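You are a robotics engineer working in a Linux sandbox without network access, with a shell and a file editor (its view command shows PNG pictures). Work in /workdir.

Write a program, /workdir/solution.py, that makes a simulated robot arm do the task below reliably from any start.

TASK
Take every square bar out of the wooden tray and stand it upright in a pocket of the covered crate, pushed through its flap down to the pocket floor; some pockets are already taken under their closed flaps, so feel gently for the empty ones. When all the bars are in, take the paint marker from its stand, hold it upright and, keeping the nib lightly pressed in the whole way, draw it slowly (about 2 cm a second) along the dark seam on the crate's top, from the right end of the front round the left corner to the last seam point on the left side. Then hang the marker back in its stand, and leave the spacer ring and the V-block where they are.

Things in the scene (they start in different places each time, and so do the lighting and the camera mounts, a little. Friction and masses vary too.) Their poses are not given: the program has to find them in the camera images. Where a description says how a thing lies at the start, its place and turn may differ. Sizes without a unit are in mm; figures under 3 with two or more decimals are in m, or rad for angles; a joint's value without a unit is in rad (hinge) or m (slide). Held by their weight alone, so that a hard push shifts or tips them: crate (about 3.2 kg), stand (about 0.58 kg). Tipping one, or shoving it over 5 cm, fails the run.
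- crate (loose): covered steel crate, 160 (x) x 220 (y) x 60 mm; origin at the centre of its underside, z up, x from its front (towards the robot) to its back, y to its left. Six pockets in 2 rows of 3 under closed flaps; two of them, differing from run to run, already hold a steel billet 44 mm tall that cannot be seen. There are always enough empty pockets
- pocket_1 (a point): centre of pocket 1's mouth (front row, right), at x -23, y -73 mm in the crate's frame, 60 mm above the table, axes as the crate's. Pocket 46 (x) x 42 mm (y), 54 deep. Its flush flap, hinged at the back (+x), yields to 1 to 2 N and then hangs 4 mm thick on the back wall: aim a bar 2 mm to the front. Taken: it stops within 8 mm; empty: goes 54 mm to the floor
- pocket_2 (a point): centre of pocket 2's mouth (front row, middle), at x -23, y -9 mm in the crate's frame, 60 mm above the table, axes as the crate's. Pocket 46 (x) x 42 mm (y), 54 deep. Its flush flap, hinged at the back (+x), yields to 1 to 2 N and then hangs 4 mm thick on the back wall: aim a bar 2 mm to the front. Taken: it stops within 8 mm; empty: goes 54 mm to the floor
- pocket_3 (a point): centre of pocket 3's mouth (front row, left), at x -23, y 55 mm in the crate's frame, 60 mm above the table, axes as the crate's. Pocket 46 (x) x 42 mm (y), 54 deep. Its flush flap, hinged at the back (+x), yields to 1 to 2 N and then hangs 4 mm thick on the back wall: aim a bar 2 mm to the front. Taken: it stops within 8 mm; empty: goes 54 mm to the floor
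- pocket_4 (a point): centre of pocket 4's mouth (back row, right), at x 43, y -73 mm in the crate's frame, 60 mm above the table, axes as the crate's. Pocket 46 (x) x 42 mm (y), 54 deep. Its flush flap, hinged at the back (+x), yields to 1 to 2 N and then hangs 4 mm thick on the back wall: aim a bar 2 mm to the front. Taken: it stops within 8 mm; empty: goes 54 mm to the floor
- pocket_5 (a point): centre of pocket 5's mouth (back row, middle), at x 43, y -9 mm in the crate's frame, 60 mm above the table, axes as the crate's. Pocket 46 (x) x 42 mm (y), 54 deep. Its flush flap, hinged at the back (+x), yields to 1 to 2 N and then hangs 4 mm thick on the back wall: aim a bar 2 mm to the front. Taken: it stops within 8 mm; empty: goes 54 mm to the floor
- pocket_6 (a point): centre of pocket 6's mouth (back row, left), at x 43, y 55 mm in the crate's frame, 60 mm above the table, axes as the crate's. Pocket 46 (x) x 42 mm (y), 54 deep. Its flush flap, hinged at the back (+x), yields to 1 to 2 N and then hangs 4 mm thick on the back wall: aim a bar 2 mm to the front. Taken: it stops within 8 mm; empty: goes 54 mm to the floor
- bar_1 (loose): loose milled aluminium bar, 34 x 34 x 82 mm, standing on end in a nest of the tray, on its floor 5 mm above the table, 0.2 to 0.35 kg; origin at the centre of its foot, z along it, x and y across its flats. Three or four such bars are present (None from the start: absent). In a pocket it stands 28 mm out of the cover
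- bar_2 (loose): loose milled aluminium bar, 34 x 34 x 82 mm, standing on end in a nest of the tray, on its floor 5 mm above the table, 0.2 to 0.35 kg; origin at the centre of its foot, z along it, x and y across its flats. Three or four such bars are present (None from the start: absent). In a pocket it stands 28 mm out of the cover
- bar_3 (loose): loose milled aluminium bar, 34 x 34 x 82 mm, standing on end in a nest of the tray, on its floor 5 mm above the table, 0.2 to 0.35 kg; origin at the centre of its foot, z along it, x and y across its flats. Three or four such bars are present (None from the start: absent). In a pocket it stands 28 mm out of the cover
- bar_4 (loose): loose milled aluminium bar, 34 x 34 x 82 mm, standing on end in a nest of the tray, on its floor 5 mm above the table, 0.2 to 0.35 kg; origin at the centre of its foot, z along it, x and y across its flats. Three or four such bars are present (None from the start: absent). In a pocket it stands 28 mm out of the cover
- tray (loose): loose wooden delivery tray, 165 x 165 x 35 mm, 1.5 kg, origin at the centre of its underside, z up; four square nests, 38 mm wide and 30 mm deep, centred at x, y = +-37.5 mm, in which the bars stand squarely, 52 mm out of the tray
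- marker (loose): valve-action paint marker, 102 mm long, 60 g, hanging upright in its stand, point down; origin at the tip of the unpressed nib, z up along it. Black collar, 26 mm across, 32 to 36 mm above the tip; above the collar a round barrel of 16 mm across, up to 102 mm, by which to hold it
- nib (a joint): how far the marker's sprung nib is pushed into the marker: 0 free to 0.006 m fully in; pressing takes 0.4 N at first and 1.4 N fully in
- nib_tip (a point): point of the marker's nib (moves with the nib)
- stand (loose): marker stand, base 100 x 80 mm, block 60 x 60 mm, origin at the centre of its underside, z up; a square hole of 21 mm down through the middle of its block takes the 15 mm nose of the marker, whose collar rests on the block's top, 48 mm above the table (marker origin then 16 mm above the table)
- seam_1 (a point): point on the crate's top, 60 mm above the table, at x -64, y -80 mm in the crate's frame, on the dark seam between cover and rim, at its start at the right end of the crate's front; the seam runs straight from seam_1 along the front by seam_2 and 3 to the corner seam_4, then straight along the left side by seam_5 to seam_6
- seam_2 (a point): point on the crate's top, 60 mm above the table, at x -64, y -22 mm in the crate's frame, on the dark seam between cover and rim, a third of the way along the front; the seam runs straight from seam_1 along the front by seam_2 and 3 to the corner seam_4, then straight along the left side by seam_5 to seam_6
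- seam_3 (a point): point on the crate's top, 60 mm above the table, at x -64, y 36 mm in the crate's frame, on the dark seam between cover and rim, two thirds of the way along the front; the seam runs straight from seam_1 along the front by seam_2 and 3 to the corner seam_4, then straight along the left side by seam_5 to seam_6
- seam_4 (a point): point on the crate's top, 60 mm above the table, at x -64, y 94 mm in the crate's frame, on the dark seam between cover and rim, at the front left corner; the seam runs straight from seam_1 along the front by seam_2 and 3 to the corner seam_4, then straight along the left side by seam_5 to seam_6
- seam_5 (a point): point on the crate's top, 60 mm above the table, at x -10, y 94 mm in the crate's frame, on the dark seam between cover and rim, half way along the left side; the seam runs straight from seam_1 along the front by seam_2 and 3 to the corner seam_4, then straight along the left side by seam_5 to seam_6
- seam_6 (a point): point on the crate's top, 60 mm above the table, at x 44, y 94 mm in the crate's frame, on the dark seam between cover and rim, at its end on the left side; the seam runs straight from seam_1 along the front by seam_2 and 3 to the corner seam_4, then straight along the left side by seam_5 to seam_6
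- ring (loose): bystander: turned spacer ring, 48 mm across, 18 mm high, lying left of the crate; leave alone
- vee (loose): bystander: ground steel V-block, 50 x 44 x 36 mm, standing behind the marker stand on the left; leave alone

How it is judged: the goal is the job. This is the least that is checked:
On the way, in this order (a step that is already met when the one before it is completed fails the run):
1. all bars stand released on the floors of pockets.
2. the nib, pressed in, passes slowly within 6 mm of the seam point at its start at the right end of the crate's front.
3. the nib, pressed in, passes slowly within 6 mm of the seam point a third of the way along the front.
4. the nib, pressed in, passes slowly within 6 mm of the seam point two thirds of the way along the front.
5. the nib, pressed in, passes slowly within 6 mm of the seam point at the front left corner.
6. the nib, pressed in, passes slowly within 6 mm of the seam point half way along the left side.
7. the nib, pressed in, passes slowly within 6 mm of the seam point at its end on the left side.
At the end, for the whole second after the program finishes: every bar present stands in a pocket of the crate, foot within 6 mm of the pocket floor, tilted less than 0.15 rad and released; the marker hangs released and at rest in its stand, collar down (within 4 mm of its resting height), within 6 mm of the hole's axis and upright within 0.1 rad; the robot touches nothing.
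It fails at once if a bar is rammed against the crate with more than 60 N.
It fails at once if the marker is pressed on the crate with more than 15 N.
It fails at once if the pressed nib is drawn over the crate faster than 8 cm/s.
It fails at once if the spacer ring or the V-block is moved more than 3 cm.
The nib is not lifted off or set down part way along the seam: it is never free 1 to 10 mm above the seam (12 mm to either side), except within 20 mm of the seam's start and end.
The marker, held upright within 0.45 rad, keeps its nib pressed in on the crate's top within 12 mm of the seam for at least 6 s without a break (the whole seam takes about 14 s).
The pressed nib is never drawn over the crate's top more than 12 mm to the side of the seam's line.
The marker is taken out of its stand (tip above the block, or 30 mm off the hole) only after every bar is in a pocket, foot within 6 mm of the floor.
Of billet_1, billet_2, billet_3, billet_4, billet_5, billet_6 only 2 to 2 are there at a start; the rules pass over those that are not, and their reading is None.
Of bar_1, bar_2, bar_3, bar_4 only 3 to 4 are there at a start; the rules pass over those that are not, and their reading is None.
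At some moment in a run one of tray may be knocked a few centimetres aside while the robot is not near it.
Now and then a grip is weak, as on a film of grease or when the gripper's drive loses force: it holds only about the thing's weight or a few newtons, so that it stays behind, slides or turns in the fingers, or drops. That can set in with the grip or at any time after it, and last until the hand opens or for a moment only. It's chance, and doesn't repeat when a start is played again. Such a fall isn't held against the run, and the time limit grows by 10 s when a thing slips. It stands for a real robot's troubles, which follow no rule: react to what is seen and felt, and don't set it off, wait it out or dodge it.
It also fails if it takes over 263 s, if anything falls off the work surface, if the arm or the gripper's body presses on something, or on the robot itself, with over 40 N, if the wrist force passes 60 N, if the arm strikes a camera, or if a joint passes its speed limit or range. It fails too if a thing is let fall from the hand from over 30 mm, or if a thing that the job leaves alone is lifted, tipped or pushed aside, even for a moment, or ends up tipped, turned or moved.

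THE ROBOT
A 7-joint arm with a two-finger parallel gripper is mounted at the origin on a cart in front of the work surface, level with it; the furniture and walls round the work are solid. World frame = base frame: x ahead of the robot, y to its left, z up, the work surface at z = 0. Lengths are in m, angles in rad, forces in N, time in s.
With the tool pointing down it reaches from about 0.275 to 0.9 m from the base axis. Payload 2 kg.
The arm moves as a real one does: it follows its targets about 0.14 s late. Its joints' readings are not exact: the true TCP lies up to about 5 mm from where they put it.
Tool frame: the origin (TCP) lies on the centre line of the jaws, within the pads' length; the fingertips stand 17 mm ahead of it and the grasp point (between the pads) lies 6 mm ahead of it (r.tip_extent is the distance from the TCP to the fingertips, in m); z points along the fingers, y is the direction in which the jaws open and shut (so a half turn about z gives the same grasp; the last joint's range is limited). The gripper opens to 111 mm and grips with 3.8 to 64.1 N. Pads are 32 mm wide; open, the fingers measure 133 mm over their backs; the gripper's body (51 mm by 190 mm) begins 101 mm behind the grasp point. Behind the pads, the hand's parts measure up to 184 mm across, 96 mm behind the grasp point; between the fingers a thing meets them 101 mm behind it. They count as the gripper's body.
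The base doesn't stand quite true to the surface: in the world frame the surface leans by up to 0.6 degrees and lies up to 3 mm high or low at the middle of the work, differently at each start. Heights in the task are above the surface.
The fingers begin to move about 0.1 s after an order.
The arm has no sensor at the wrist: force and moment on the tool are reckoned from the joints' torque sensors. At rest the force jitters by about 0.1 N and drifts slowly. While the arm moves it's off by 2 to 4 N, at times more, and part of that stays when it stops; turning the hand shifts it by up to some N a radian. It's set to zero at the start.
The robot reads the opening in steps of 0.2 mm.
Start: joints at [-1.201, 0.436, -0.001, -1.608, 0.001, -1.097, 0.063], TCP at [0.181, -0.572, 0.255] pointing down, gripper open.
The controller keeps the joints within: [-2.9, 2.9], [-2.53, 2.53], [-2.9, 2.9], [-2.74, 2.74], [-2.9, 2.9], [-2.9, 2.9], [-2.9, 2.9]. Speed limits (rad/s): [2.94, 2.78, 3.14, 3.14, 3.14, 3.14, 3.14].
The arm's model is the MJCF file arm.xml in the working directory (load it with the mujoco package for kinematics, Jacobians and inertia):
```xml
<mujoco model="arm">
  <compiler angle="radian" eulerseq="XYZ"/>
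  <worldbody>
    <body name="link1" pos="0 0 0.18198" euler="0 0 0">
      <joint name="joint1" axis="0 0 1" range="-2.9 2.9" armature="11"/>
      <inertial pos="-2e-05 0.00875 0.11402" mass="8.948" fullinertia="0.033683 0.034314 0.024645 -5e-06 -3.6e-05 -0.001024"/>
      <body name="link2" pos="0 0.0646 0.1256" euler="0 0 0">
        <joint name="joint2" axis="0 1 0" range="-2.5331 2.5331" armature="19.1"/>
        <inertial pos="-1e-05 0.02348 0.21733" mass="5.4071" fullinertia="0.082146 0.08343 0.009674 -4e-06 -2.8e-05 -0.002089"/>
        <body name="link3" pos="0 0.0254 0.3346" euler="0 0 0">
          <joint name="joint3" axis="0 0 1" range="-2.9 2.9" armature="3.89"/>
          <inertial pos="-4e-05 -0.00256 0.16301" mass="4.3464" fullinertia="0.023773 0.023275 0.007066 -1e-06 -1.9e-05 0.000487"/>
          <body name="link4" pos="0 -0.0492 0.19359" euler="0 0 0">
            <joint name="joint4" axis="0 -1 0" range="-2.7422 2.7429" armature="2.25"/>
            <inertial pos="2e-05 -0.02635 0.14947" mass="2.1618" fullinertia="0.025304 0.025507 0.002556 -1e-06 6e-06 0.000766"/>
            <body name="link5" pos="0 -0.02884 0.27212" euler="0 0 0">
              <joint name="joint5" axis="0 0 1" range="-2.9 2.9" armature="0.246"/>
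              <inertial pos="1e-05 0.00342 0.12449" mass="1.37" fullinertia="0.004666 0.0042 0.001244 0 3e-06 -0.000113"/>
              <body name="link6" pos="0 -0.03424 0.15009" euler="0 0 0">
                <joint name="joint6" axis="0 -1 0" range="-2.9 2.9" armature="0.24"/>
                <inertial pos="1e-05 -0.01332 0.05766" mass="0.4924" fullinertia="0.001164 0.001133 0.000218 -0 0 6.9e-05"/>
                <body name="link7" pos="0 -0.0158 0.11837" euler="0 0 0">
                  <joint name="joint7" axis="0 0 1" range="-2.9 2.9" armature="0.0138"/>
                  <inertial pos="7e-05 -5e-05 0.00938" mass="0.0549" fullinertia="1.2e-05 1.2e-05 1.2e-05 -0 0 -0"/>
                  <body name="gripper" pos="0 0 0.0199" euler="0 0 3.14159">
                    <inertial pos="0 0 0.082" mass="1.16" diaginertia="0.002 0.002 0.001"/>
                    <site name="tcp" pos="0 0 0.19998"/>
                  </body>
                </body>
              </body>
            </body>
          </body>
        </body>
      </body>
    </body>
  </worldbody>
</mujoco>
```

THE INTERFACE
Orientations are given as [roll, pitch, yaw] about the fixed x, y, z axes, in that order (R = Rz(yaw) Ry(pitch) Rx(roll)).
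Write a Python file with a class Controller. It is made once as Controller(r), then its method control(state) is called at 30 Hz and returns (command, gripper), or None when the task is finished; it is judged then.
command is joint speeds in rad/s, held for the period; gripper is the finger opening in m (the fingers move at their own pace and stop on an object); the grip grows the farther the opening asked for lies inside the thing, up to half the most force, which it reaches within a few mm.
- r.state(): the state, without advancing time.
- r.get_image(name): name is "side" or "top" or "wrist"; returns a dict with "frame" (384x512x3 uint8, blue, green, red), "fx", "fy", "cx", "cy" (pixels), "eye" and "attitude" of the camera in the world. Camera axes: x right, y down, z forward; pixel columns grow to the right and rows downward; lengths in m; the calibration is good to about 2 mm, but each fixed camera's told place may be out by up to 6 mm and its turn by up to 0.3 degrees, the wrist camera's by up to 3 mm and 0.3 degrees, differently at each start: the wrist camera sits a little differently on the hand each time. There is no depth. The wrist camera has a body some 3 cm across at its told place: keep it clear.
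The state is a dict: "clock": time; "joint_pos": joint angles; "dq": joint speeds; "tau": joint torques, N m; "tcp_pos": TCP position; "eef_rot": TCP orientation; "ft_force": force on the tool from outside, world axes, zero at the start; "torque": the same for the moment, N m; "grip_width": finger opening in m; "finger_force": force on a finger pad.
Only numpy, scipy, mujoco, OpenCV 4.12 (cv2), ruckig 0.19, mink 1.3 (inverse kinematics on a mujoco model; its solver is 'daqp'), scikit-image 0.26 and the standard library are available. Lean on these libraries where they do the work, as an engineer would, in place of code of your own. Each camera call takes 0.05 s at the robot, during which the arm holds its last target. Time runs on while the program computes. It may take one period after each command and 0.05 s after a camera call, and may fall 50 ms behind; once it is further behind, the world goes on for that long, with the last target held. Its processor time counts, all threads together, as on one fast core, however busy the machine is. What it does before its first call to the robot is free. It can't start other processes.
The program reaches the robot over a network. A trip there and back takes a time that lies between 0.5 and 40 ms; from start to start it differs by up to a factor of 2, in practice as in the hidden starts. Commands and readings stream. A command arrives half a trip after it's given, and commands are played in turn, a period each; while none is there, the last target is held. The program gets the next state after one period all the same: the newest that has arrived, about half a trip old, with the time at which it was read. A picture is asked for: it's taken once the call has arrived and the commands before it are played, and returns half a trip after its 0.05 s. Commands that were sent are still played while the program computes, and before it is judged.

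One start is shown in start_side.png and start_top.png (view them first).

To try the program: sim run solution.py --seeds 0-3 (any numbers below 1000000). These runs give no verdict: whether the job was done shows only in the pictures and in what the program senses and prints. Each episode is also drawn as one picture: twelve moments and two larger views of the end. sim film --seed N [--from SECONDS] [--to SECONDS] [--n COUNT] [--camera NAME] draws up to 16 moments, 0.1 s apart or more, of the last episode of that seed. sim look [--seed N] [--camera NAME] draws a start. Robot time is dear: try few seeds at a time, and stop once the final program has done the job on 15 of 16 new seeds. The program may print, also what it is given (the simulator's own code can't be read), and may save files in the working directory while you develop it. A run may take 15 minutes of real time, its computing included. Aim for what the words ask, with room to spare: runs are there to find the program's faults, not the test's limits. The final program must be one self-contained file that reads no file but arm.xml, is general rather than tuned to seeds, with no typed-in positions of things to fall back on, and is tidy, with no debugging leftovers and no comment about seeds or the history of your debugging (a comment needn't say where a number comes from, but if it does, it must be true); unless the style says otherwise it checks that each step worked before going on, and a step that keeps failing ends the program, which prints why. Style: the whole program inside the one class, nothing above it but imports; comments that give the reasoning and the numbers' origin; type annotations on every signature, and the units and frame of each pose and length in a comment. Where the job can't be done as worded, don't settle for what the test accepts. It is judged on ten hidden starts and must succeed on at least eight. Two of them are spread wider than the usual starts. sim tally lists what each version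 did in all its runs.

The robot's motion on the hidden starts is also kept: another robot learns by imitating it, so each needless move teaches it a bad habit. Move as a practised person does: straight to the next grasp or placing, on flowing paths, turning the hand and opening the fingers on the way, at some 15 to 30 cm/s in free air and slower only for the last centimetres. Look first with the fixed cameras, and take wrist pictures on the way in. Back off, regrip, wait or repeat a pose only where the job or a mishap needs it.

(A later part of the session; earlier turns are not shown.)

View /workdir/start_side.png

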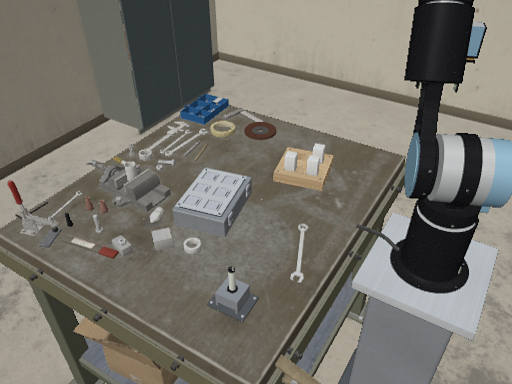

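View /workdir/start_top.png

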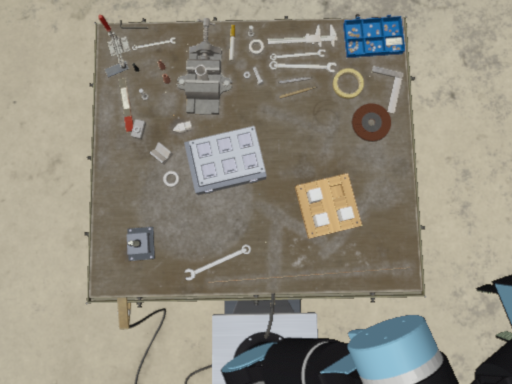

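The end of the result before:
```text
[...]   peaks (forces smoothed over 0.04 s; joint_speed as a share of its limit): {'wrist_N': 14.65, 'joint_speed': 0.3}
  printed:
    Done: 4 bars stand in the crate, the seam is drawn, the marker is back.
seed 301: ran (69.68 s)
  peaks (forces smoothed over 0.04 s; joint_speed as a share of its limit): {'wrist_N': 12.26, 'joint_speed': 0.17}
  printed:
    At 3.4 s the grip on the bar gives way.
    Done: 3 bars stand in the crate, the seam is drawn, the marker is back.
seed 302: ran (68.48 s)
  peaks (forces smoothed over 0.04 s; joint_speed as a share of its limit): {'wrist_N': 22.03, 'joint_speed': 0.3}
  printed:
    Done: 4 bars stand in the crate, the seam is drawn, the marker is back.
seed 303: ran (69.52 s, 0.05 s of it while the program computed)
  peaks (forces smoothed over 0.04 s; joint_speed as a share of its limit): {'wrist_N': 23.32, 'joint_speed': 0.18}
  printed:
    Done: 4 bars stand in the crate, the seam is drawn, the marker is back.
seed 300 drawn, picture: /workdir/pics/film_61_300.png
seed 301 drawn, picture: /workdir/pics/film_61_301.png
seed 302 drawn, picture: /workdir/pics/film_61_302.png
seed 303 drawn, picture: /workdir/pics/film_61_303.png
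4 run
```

```bash
cd /workdir && sim run solution.py --seeds 304-309
```

```text
seed 304: ran (60.69 s)
  peaks (forces smoothed over 0.04 s; joint_speed as a share of its limit): {'wrist_N': 18.83, 'joint_speed': 0.18}
  printed:
    Done: 3 bars stand in the crate, the seam is drawn, the marker is back.
seed 305: ran (63.78 s)
  peaks (forces smoothed over 0.04 s; joint_speed as a share of its limit): {'wrist_N': 12.97, 'joint_speed': 0.17}
  printed:
    Done: 3 bars stand in the crate, the seam is drawn, the marker is back.
seed 306: ran (69.86 s)
  peaks (forces smoothed over 0.04 s; joint_speed as a share of its limit): {'wrist_N': 13.73, 'joint_speed': 0.31}
  printed:
    Done: 4 bars stand in the crate, the seam is drawn, the marker is back.
seed 307: ran (72.19 s)
  peaks (forces smoothed over 0.04 s; joint_speed as a share of its limit): {'wrist_N': 21.59, 'joint_speed': 0.18}
  printed:
    Done: 4 bars stand in the crate, the seam is drawn, the marker is back.
seed 308: ran (64.73 s, 0.06 s of it while the program computed)
  peaks (forces smoothed over 0.04 s; joint_speed as a share of its limit): {'wrist_N': 14.01, 'joint_speed': 0.35}
  printed:
    Done: 3 bars stand in the crate, the seam is drawn, the marker is back.
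seed 309: ran (57.19 s)
  peaks (forces smoothed over 0.04 s; joint_speed as a share of its limit): {'wrist_N': 18.13, 'joint_speed': 0.16}
  printed:
    Done: 3 bars stand in the crate, the seam is drawn, the marker is back.
seed 304 drawn, picture: /workdir/pics/film_67_304.png
seed 305 drawn, picture: /workdir/pics/film_67_305.png
seed 306 drawn, picture: /workdir/pics/film_67_306.png
seed 307 drawn, picture: /workdir/pics/film_67_307.png
seed 308 drawn, picture: /workdir/pics/film_67_308.png
seed 309 drawn, picture: /workdir/pics/film_67_309.png
6 run
```

```bash
cd /workdir && sim run solution.py --seeds 310-315; python - <<'E'
import cv2,glob,numpy as np,os
o=[]
for s in range(300,316):
    a=cv2.imread(sorted(glob.glob(f'pics/film_*_{s}.png'),key=os.path.getmtime)[-1])
    t=np.hstack([a[810:960,220:400].repeat(1,0),a[810:960,740:1110]]) if 0 else np.hstack([cv2.resize(a[790:990,220:400],(162,180)),a[810:990,740:1110]])
    t=t.copy();cv2.putText(t,str(s),(3,15),0,.5,(0,255,255),2);o.append(t)
cv2.imwrite('pics/ends.png',np.vstack([np.hstack(o[k:k+4]) for k in range(0,16,4)]))
E
```

View /workdir/pics/ends.png

```text
seed 310: ran (74.58 s, 0.06 s of it while the program computed)
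  peaks (forces smoothed over 0.04 s; joint_speed as a share of its limit): {'wrist_N': 14.96, 'joint_speed': 0.17}
  printed:
    Done: 4 bars stand in the crate, the seam is drawn, the marker is back.
seed 311: ran (70.62 s, 0.29 s of it while the program computed)
  peaks (forces smoothed over 0.04 s; joint_speed as a share of its limit): {'wrist_N': 21.87, 'joint_speed': 0.36}
  printed:
    At 19.4 s a bar is not seen on its pocket's floor.
    Done: 4 bars stand in the crate, the seam is drawn, the marker is back.
seed 312: ran (71.0 s, 0.1 s of it while the program computed)
  peaks (forces smoothed over 0.04 s; joint_speed as a share of its limit): {'wrist_N': 19.66, 'joint_speed': 0.3}
  printed:
    Done: 4 bars stand in the crate, the seam is drawn, the marker is back.
seed 313: ran (70.41 s)
  peaks (forces smoothed over 0.04 s; joint_speed as a share of its limit): {'wrist_N': 13.12, 'joint_speed': 0.32}
  printed:
    Done: 4 bars stand in the crate, the seam is drawn, the marker is back.
seed 314: ran (58.99 s, 0.07 s of it while the program computed)
  peaks (forces smoothed over 0.04 s; joint_speed as a share of its limit): {'wrist_N': 15.61, 'joint_speed': 0.18}
  printed:
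    Done: 3 bars stand in the crate, the seam is drawn, the marker is back.
seed 315: ran (62.22 s)
  peaks (forces smoothed over 0.04 s; joint_speed as a share of its limit): {'wrist_N': 20.04, 'joint_speed': 0.2}
  printed:
    Done: 3 bars stand in the crate, the seam is drawn, the marker is back.
seed 310 drawn, picture: /workdir/pics/film_73_310.png
seed 311 drawn, picture: /workdir/pics/film_73_311.png
seed 312 drawn, picture: /workdir/pics/film_73_312.png
seed 313 drawn, picture: /workdir/pics/film_73_313.png
seed 314 drawn, picture: /workdir/pics/film_73_314.png
seed 315 drawn, picture: /workdir/pics/film_73_315.png
6 run
```

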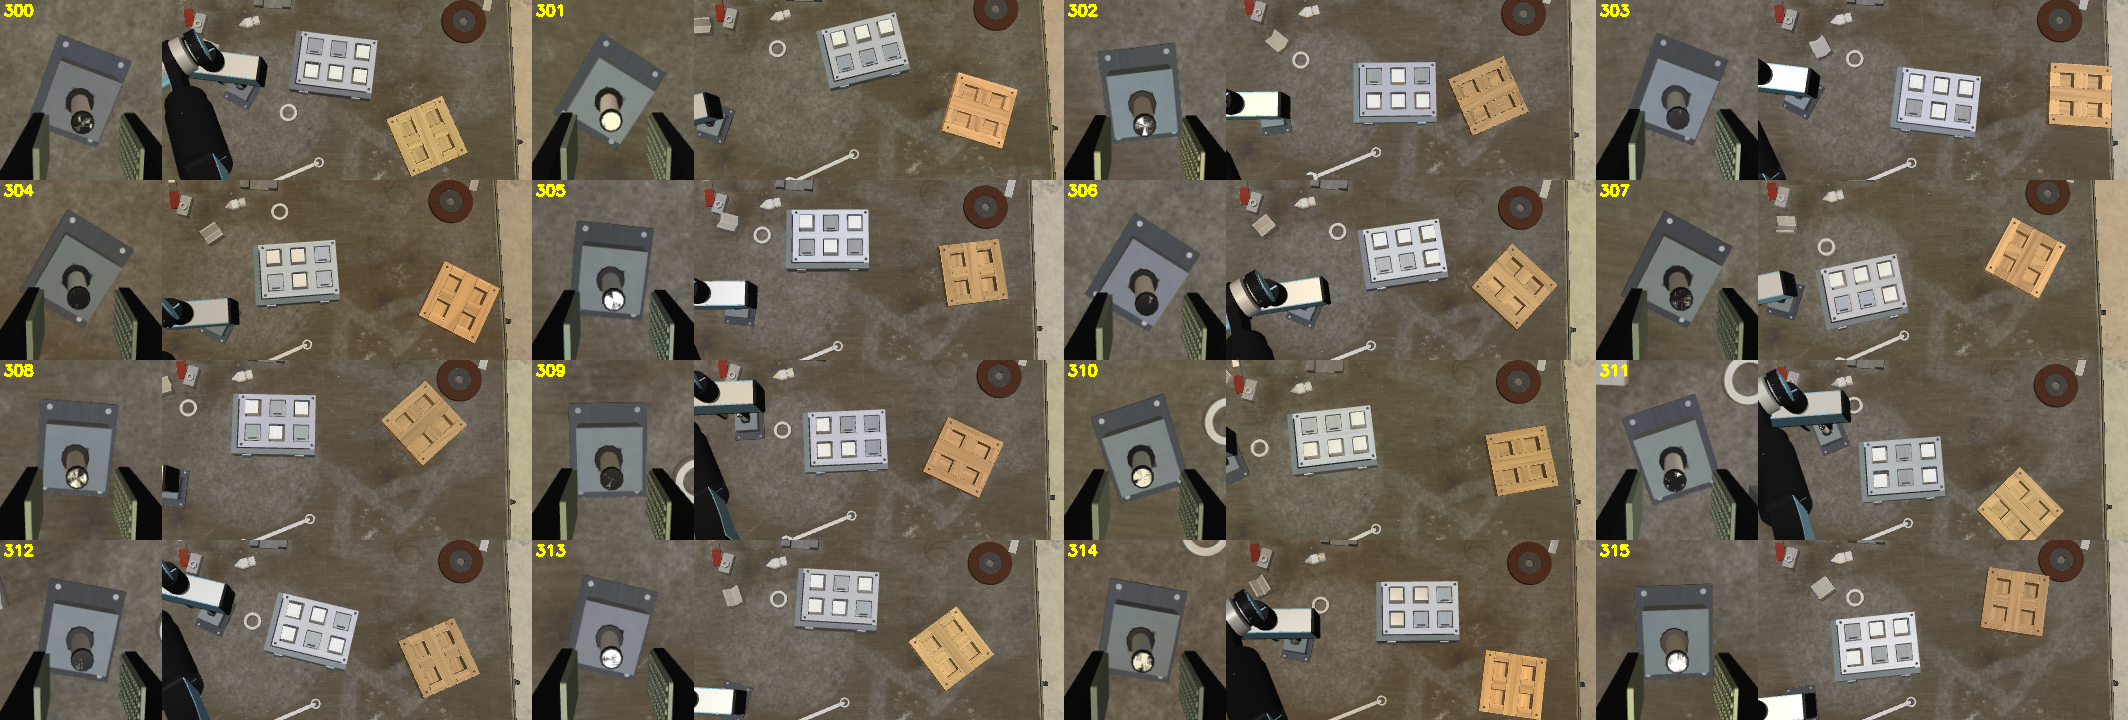

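```bash
cd /workdir && sim tally | tail -40; python - <<'E'
import ast
s=open('solution.py').read();t=ast.parse(s)
print([type(n).__name__ for n in t.body][-2:],[n.name for n in ast.walk(t) if isinstance(n,ast.FunctionDef) and (n.returns is None or any(a.annotation is None and a.arg!='self' for a in n.args.args) or (s.count(n.name)<2 and n.name!='__init__'))],max(map(len,s.split('\n'))),'open(' in s,'seed' in s)
E
```

```text
version 1, dev/grab.py: 6 runs, on seeds 0-5; peak wrist force 0 N, highest fall 0 mm, largest shift of a thing to be left alone 0 mm
version 2, dev/fly.py: 1 runs, on seeds 1; peak wrist force 2 N, highest fall 0 mm, largest shift of a thing to be left alone 0 mm
version 3, dev/run.py: 13 runs, on seeds 1-2,9,100-106,205; peak wrist force 60 N, highest fall 1 mm, largest shift of a thing to be left alone 72 mm
version 4, dev/run.py: 8 runs, on seeds 3-10; peak wrist force 23 N, highest fall 0 mm, largest shift of a thing to be left alone 75 mm
version 5, dev/drop0.py: 1 runs, on seeds 1; peak wrist force 5 N, highest fall 90 mm, largest shift of a thing to be left alone 0 mm
version 6, dev/drop.py: 10 runs, on seeds 11-15; peak wrist force 62 N, highest fall 96 mm, largest shift of a thing to be left alone 29 mm
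version 7, dev/probe.py: 6 runs, on seeds 107-112; peak wrist force 21 N, highest fall 0 mm, largest shift of a thing to be left alone 64 mm
version 8, solution.py: 8 runs, on seeds 200-207; peak wrist force 50 N, highest fall 0 mm, largest shift of a thing to be left alone 71 mm
version 9, dev/putback.py: 2 runs, on seeds 113,205; peak wrist force 18 N, highest fall 28 mm, largest shift of a thing to be left alone 70 mm
version 10, dev/weak.py: 2 runs, on seeds 114-115; peak wrist force 15 N, highest fall 0 mm, largest shift of a thing to be left alone 61 mm
version 11, solution.py as it stands: 16 runs, on seeds 300-315; peak wrist force 23 N, highest fall 0 mm, largest shift of a thing to be left alone 46 mm
['ImportFrom', 'ClassDef'] [] 117 False False
```

```bash
cd /workdir && for s in $(seq 300 315); do p=$(sim look --seed $s --camera top | grep -o '/[^ ]*png' | tail -1); cp $p /tmp/st_$s.png; done; python - <<'E'
import cv2,glob,numpy as np,os
o=[]
for s in range(300,316):
    e=cv2.imread(sorted(glob.glob(f'pics/film_*_{s}.png'),key=os.path.getmtime)[-1])[675:1125,600:1200]
    a=cv2.imread(f'/tmp/st_{s}.png');sh=a.shape;a=cv2.resize(a,(600,450),interpolation=cv2.INTER_AREA)
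    g=lambda x:cv2.GaussianBlur(cv2.cvtColor(x,cv2.COLOR_BGR2GRAY),(0,0),.7)
    t=np.dstack([g(e),g(e),g(a)])[110:340,110:510];t=cv2.resize(t,None,fx=1.25,fy=1.25);cv2.putText(t,str(s),(3,15),0,.5,(0,255,255),2);o.append(t)
print(sh);cv2.imwrite('pics/ends.png',np.vstack([np.hstack(o[k:k+4]) for k in range(0,16,4)]))
E
```

View /workdir/pics/ends.png

```text
(384, 512, 3)
```

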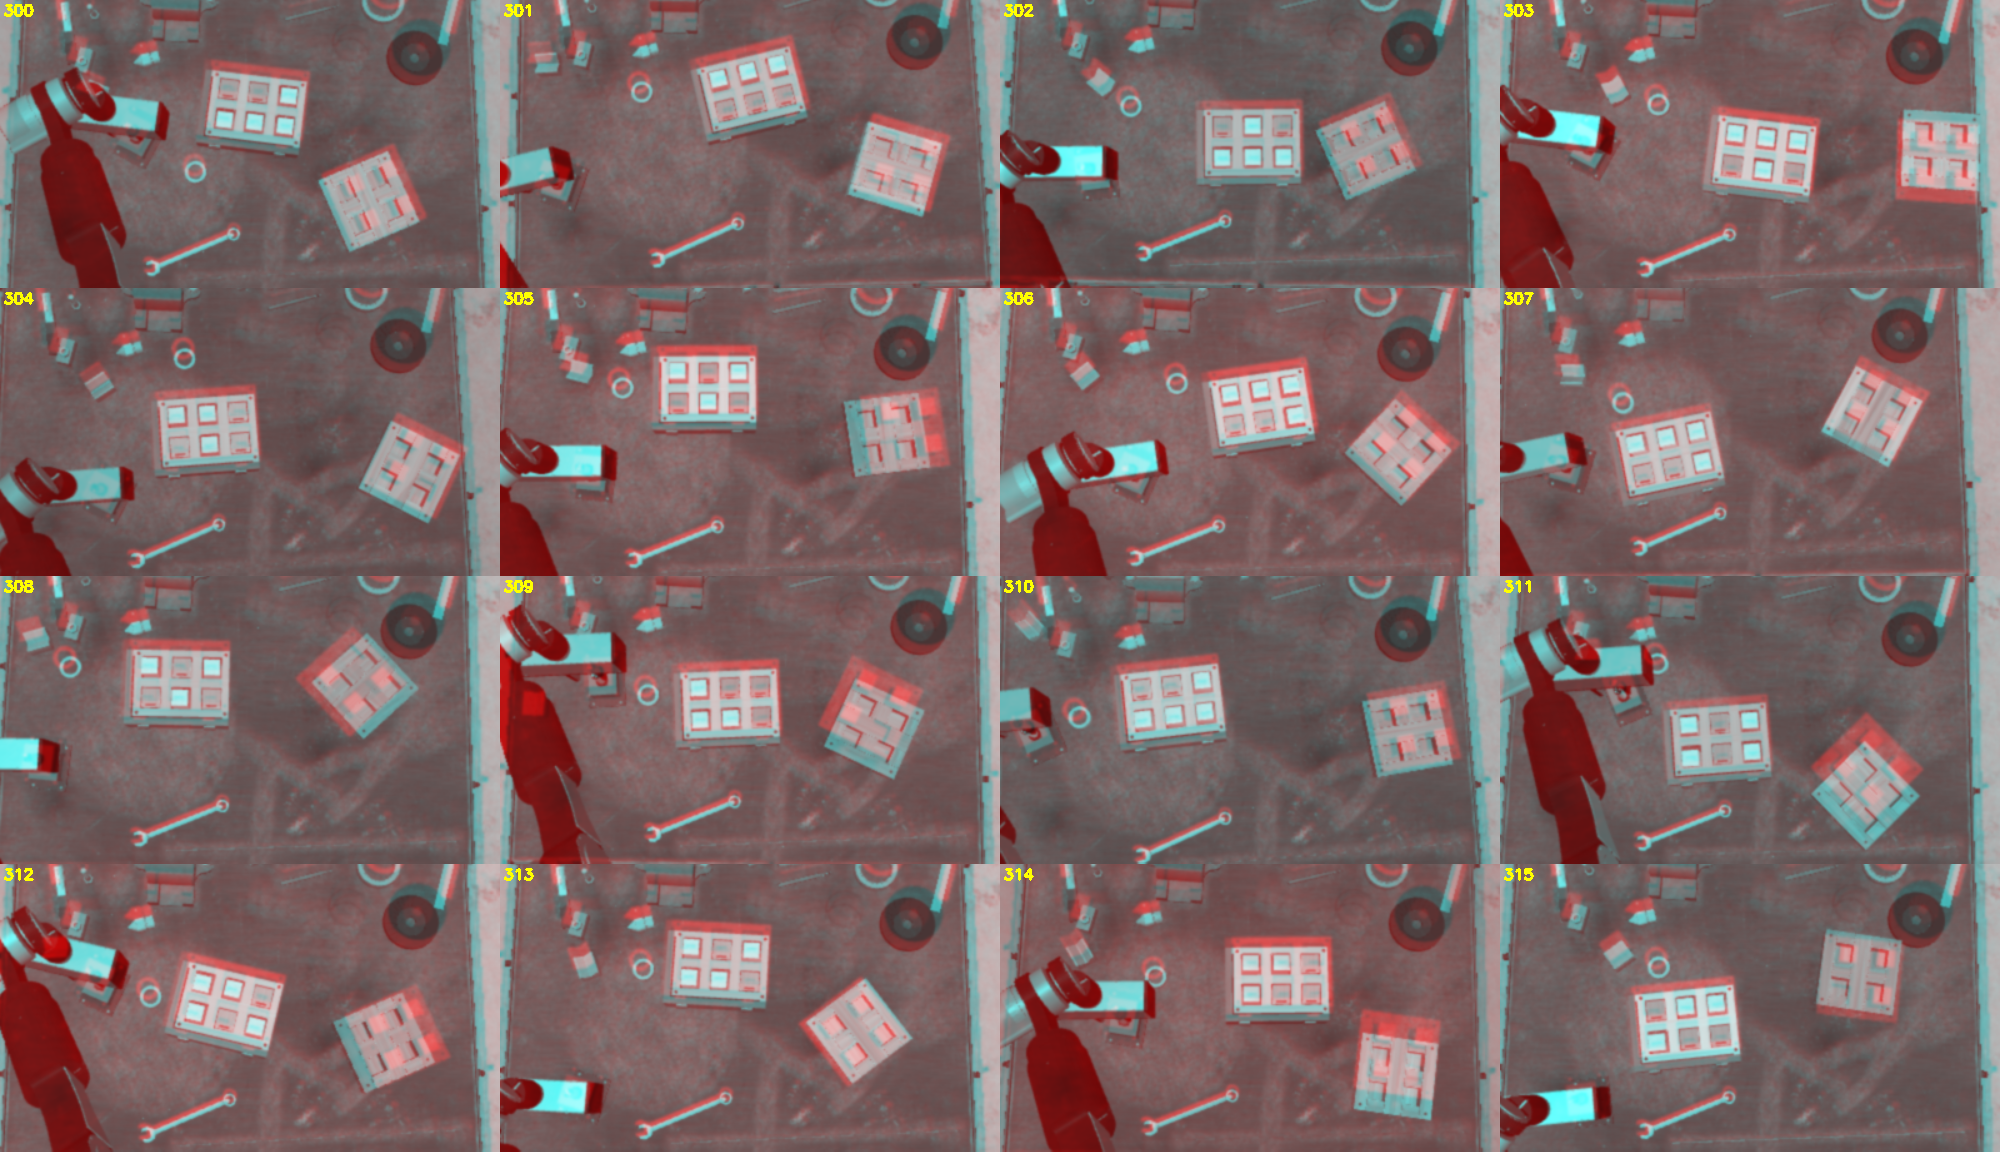

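```bash
cd /workdir && python - <<'E'
import cv2,glob,numpy as np,os
o=[];sift=cv2.SIFT_create(contrastThreshold=.01)
for s in range(300,316):
    e=cv2.imread(sorted(glob.glob(f'pics/film_*_{s}.png'),key=os.path.getmtime)[-1])[675:1125,600:1200]
    a=cv2.imread(f'/tmp/st_{s}.png');g=lambda x:cv2.cvtColor(x,cv2.COLOR_BGR2GRAY);A,E=g(a),g(e)
    (k1,d1),(k2,d2)=sift.detectAndCompute(A,None),sift.detectAndCompute(E,None)
    m=[x for x,y in cv2.BFMatcher().knnMatch(d1,d2,2) if x.distance<.75*y.distance]
    H,_=cv2.findHomography(np.float32([k1[x.queryIdx].pt for x in m]),np.float32([k2[x.trainIdx].pt for x in m]),cv2.RANSAC,1.5)
    A=cv2.warpPerspective(A,H,(600,450));E=cv2.GaussianBlur(E,(0,0),.7);A=cv2.convertScaleAbs(A,alpha=np.median(E)/np.median(A))
    t=np.dstack([E,E,A])[110:340,110:510];t=cv2.resize(t,None,fx=1.25,fy=1.25);cv2.putText(t,str(s),(3,15),0,.5,(0,255,255),2);o.append(t)
cv2.imwrite('pics/ends.png',np.vstack([np.hstack(o[k:k+4]) for k in range(0,16,4)]))
E
```

View /workdir/pics/ends.png

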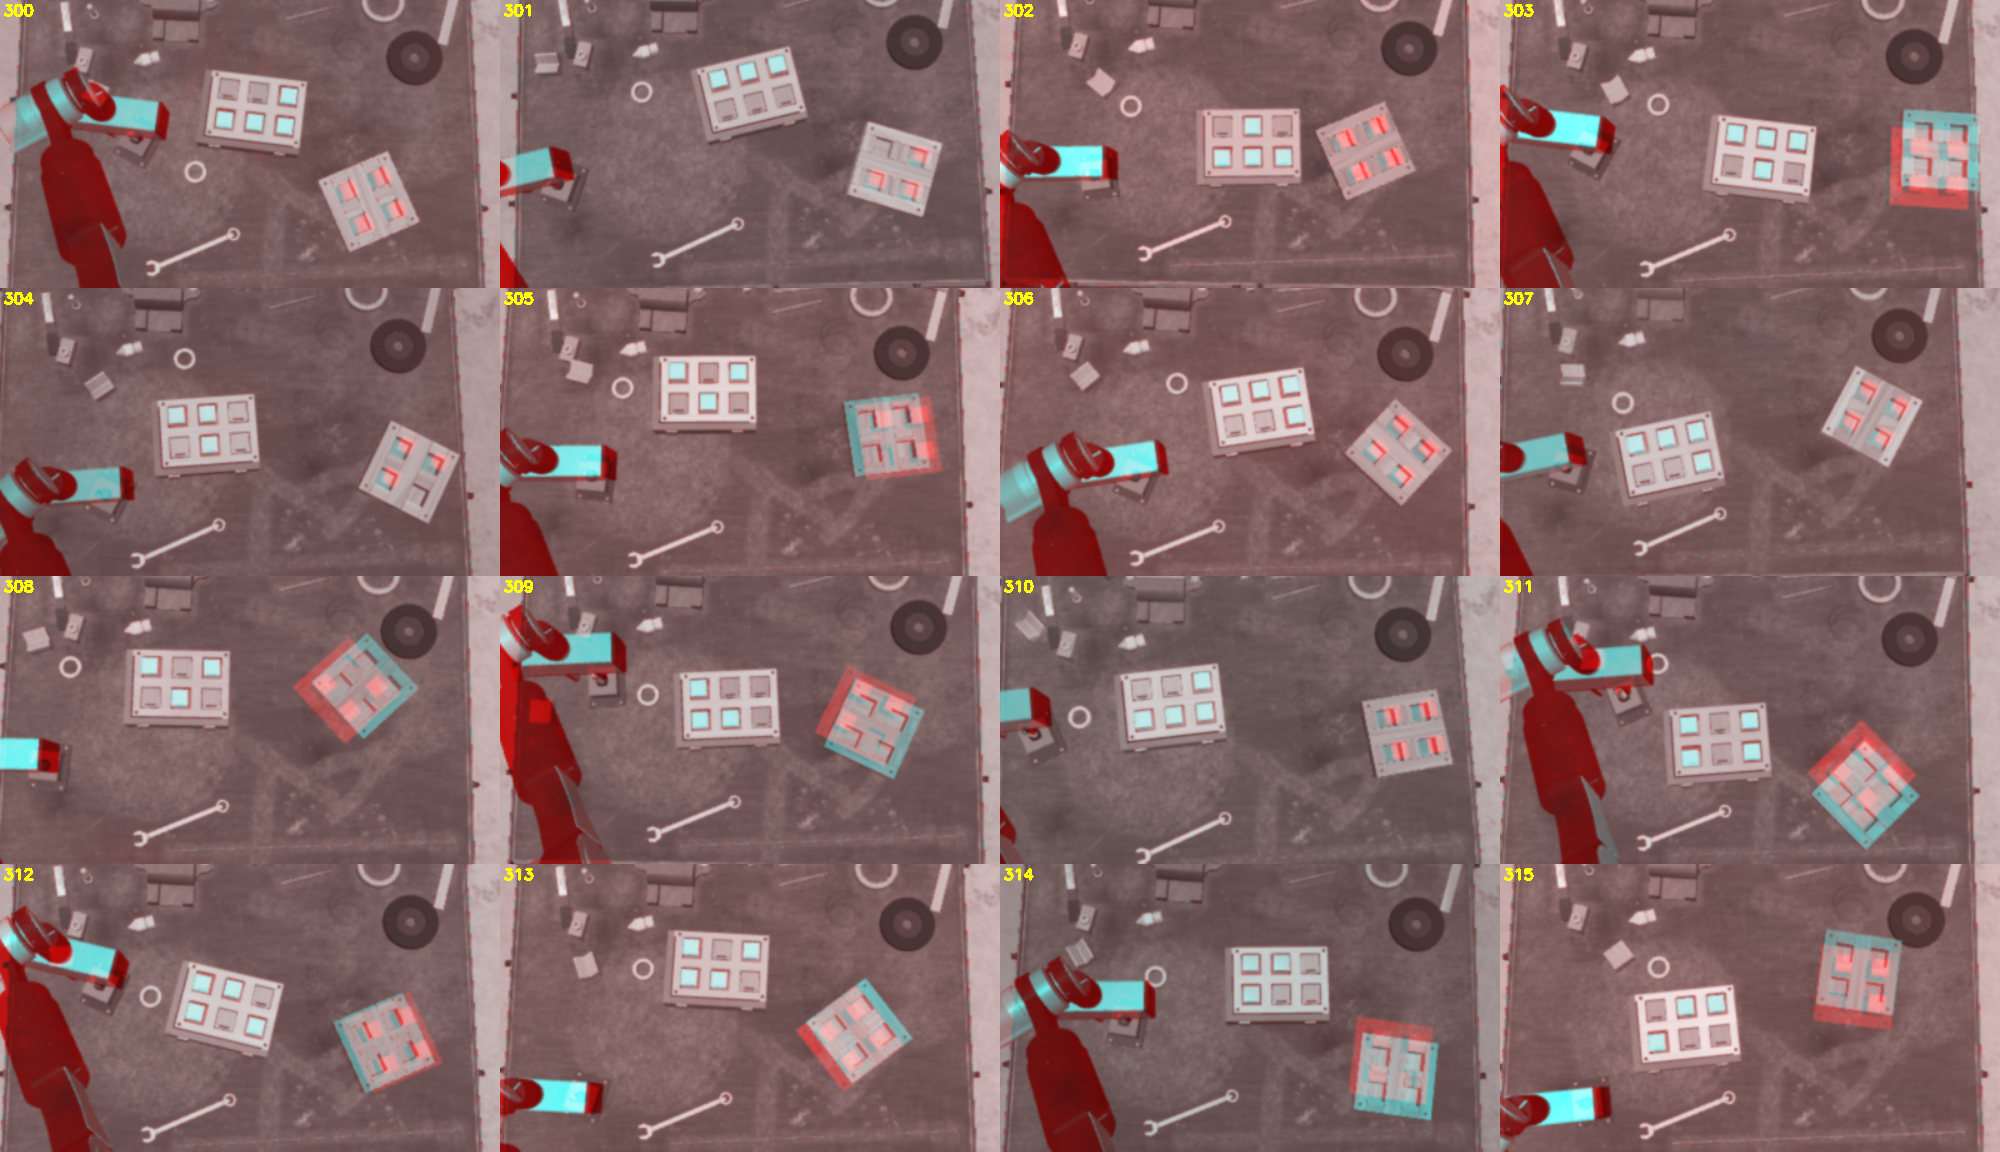

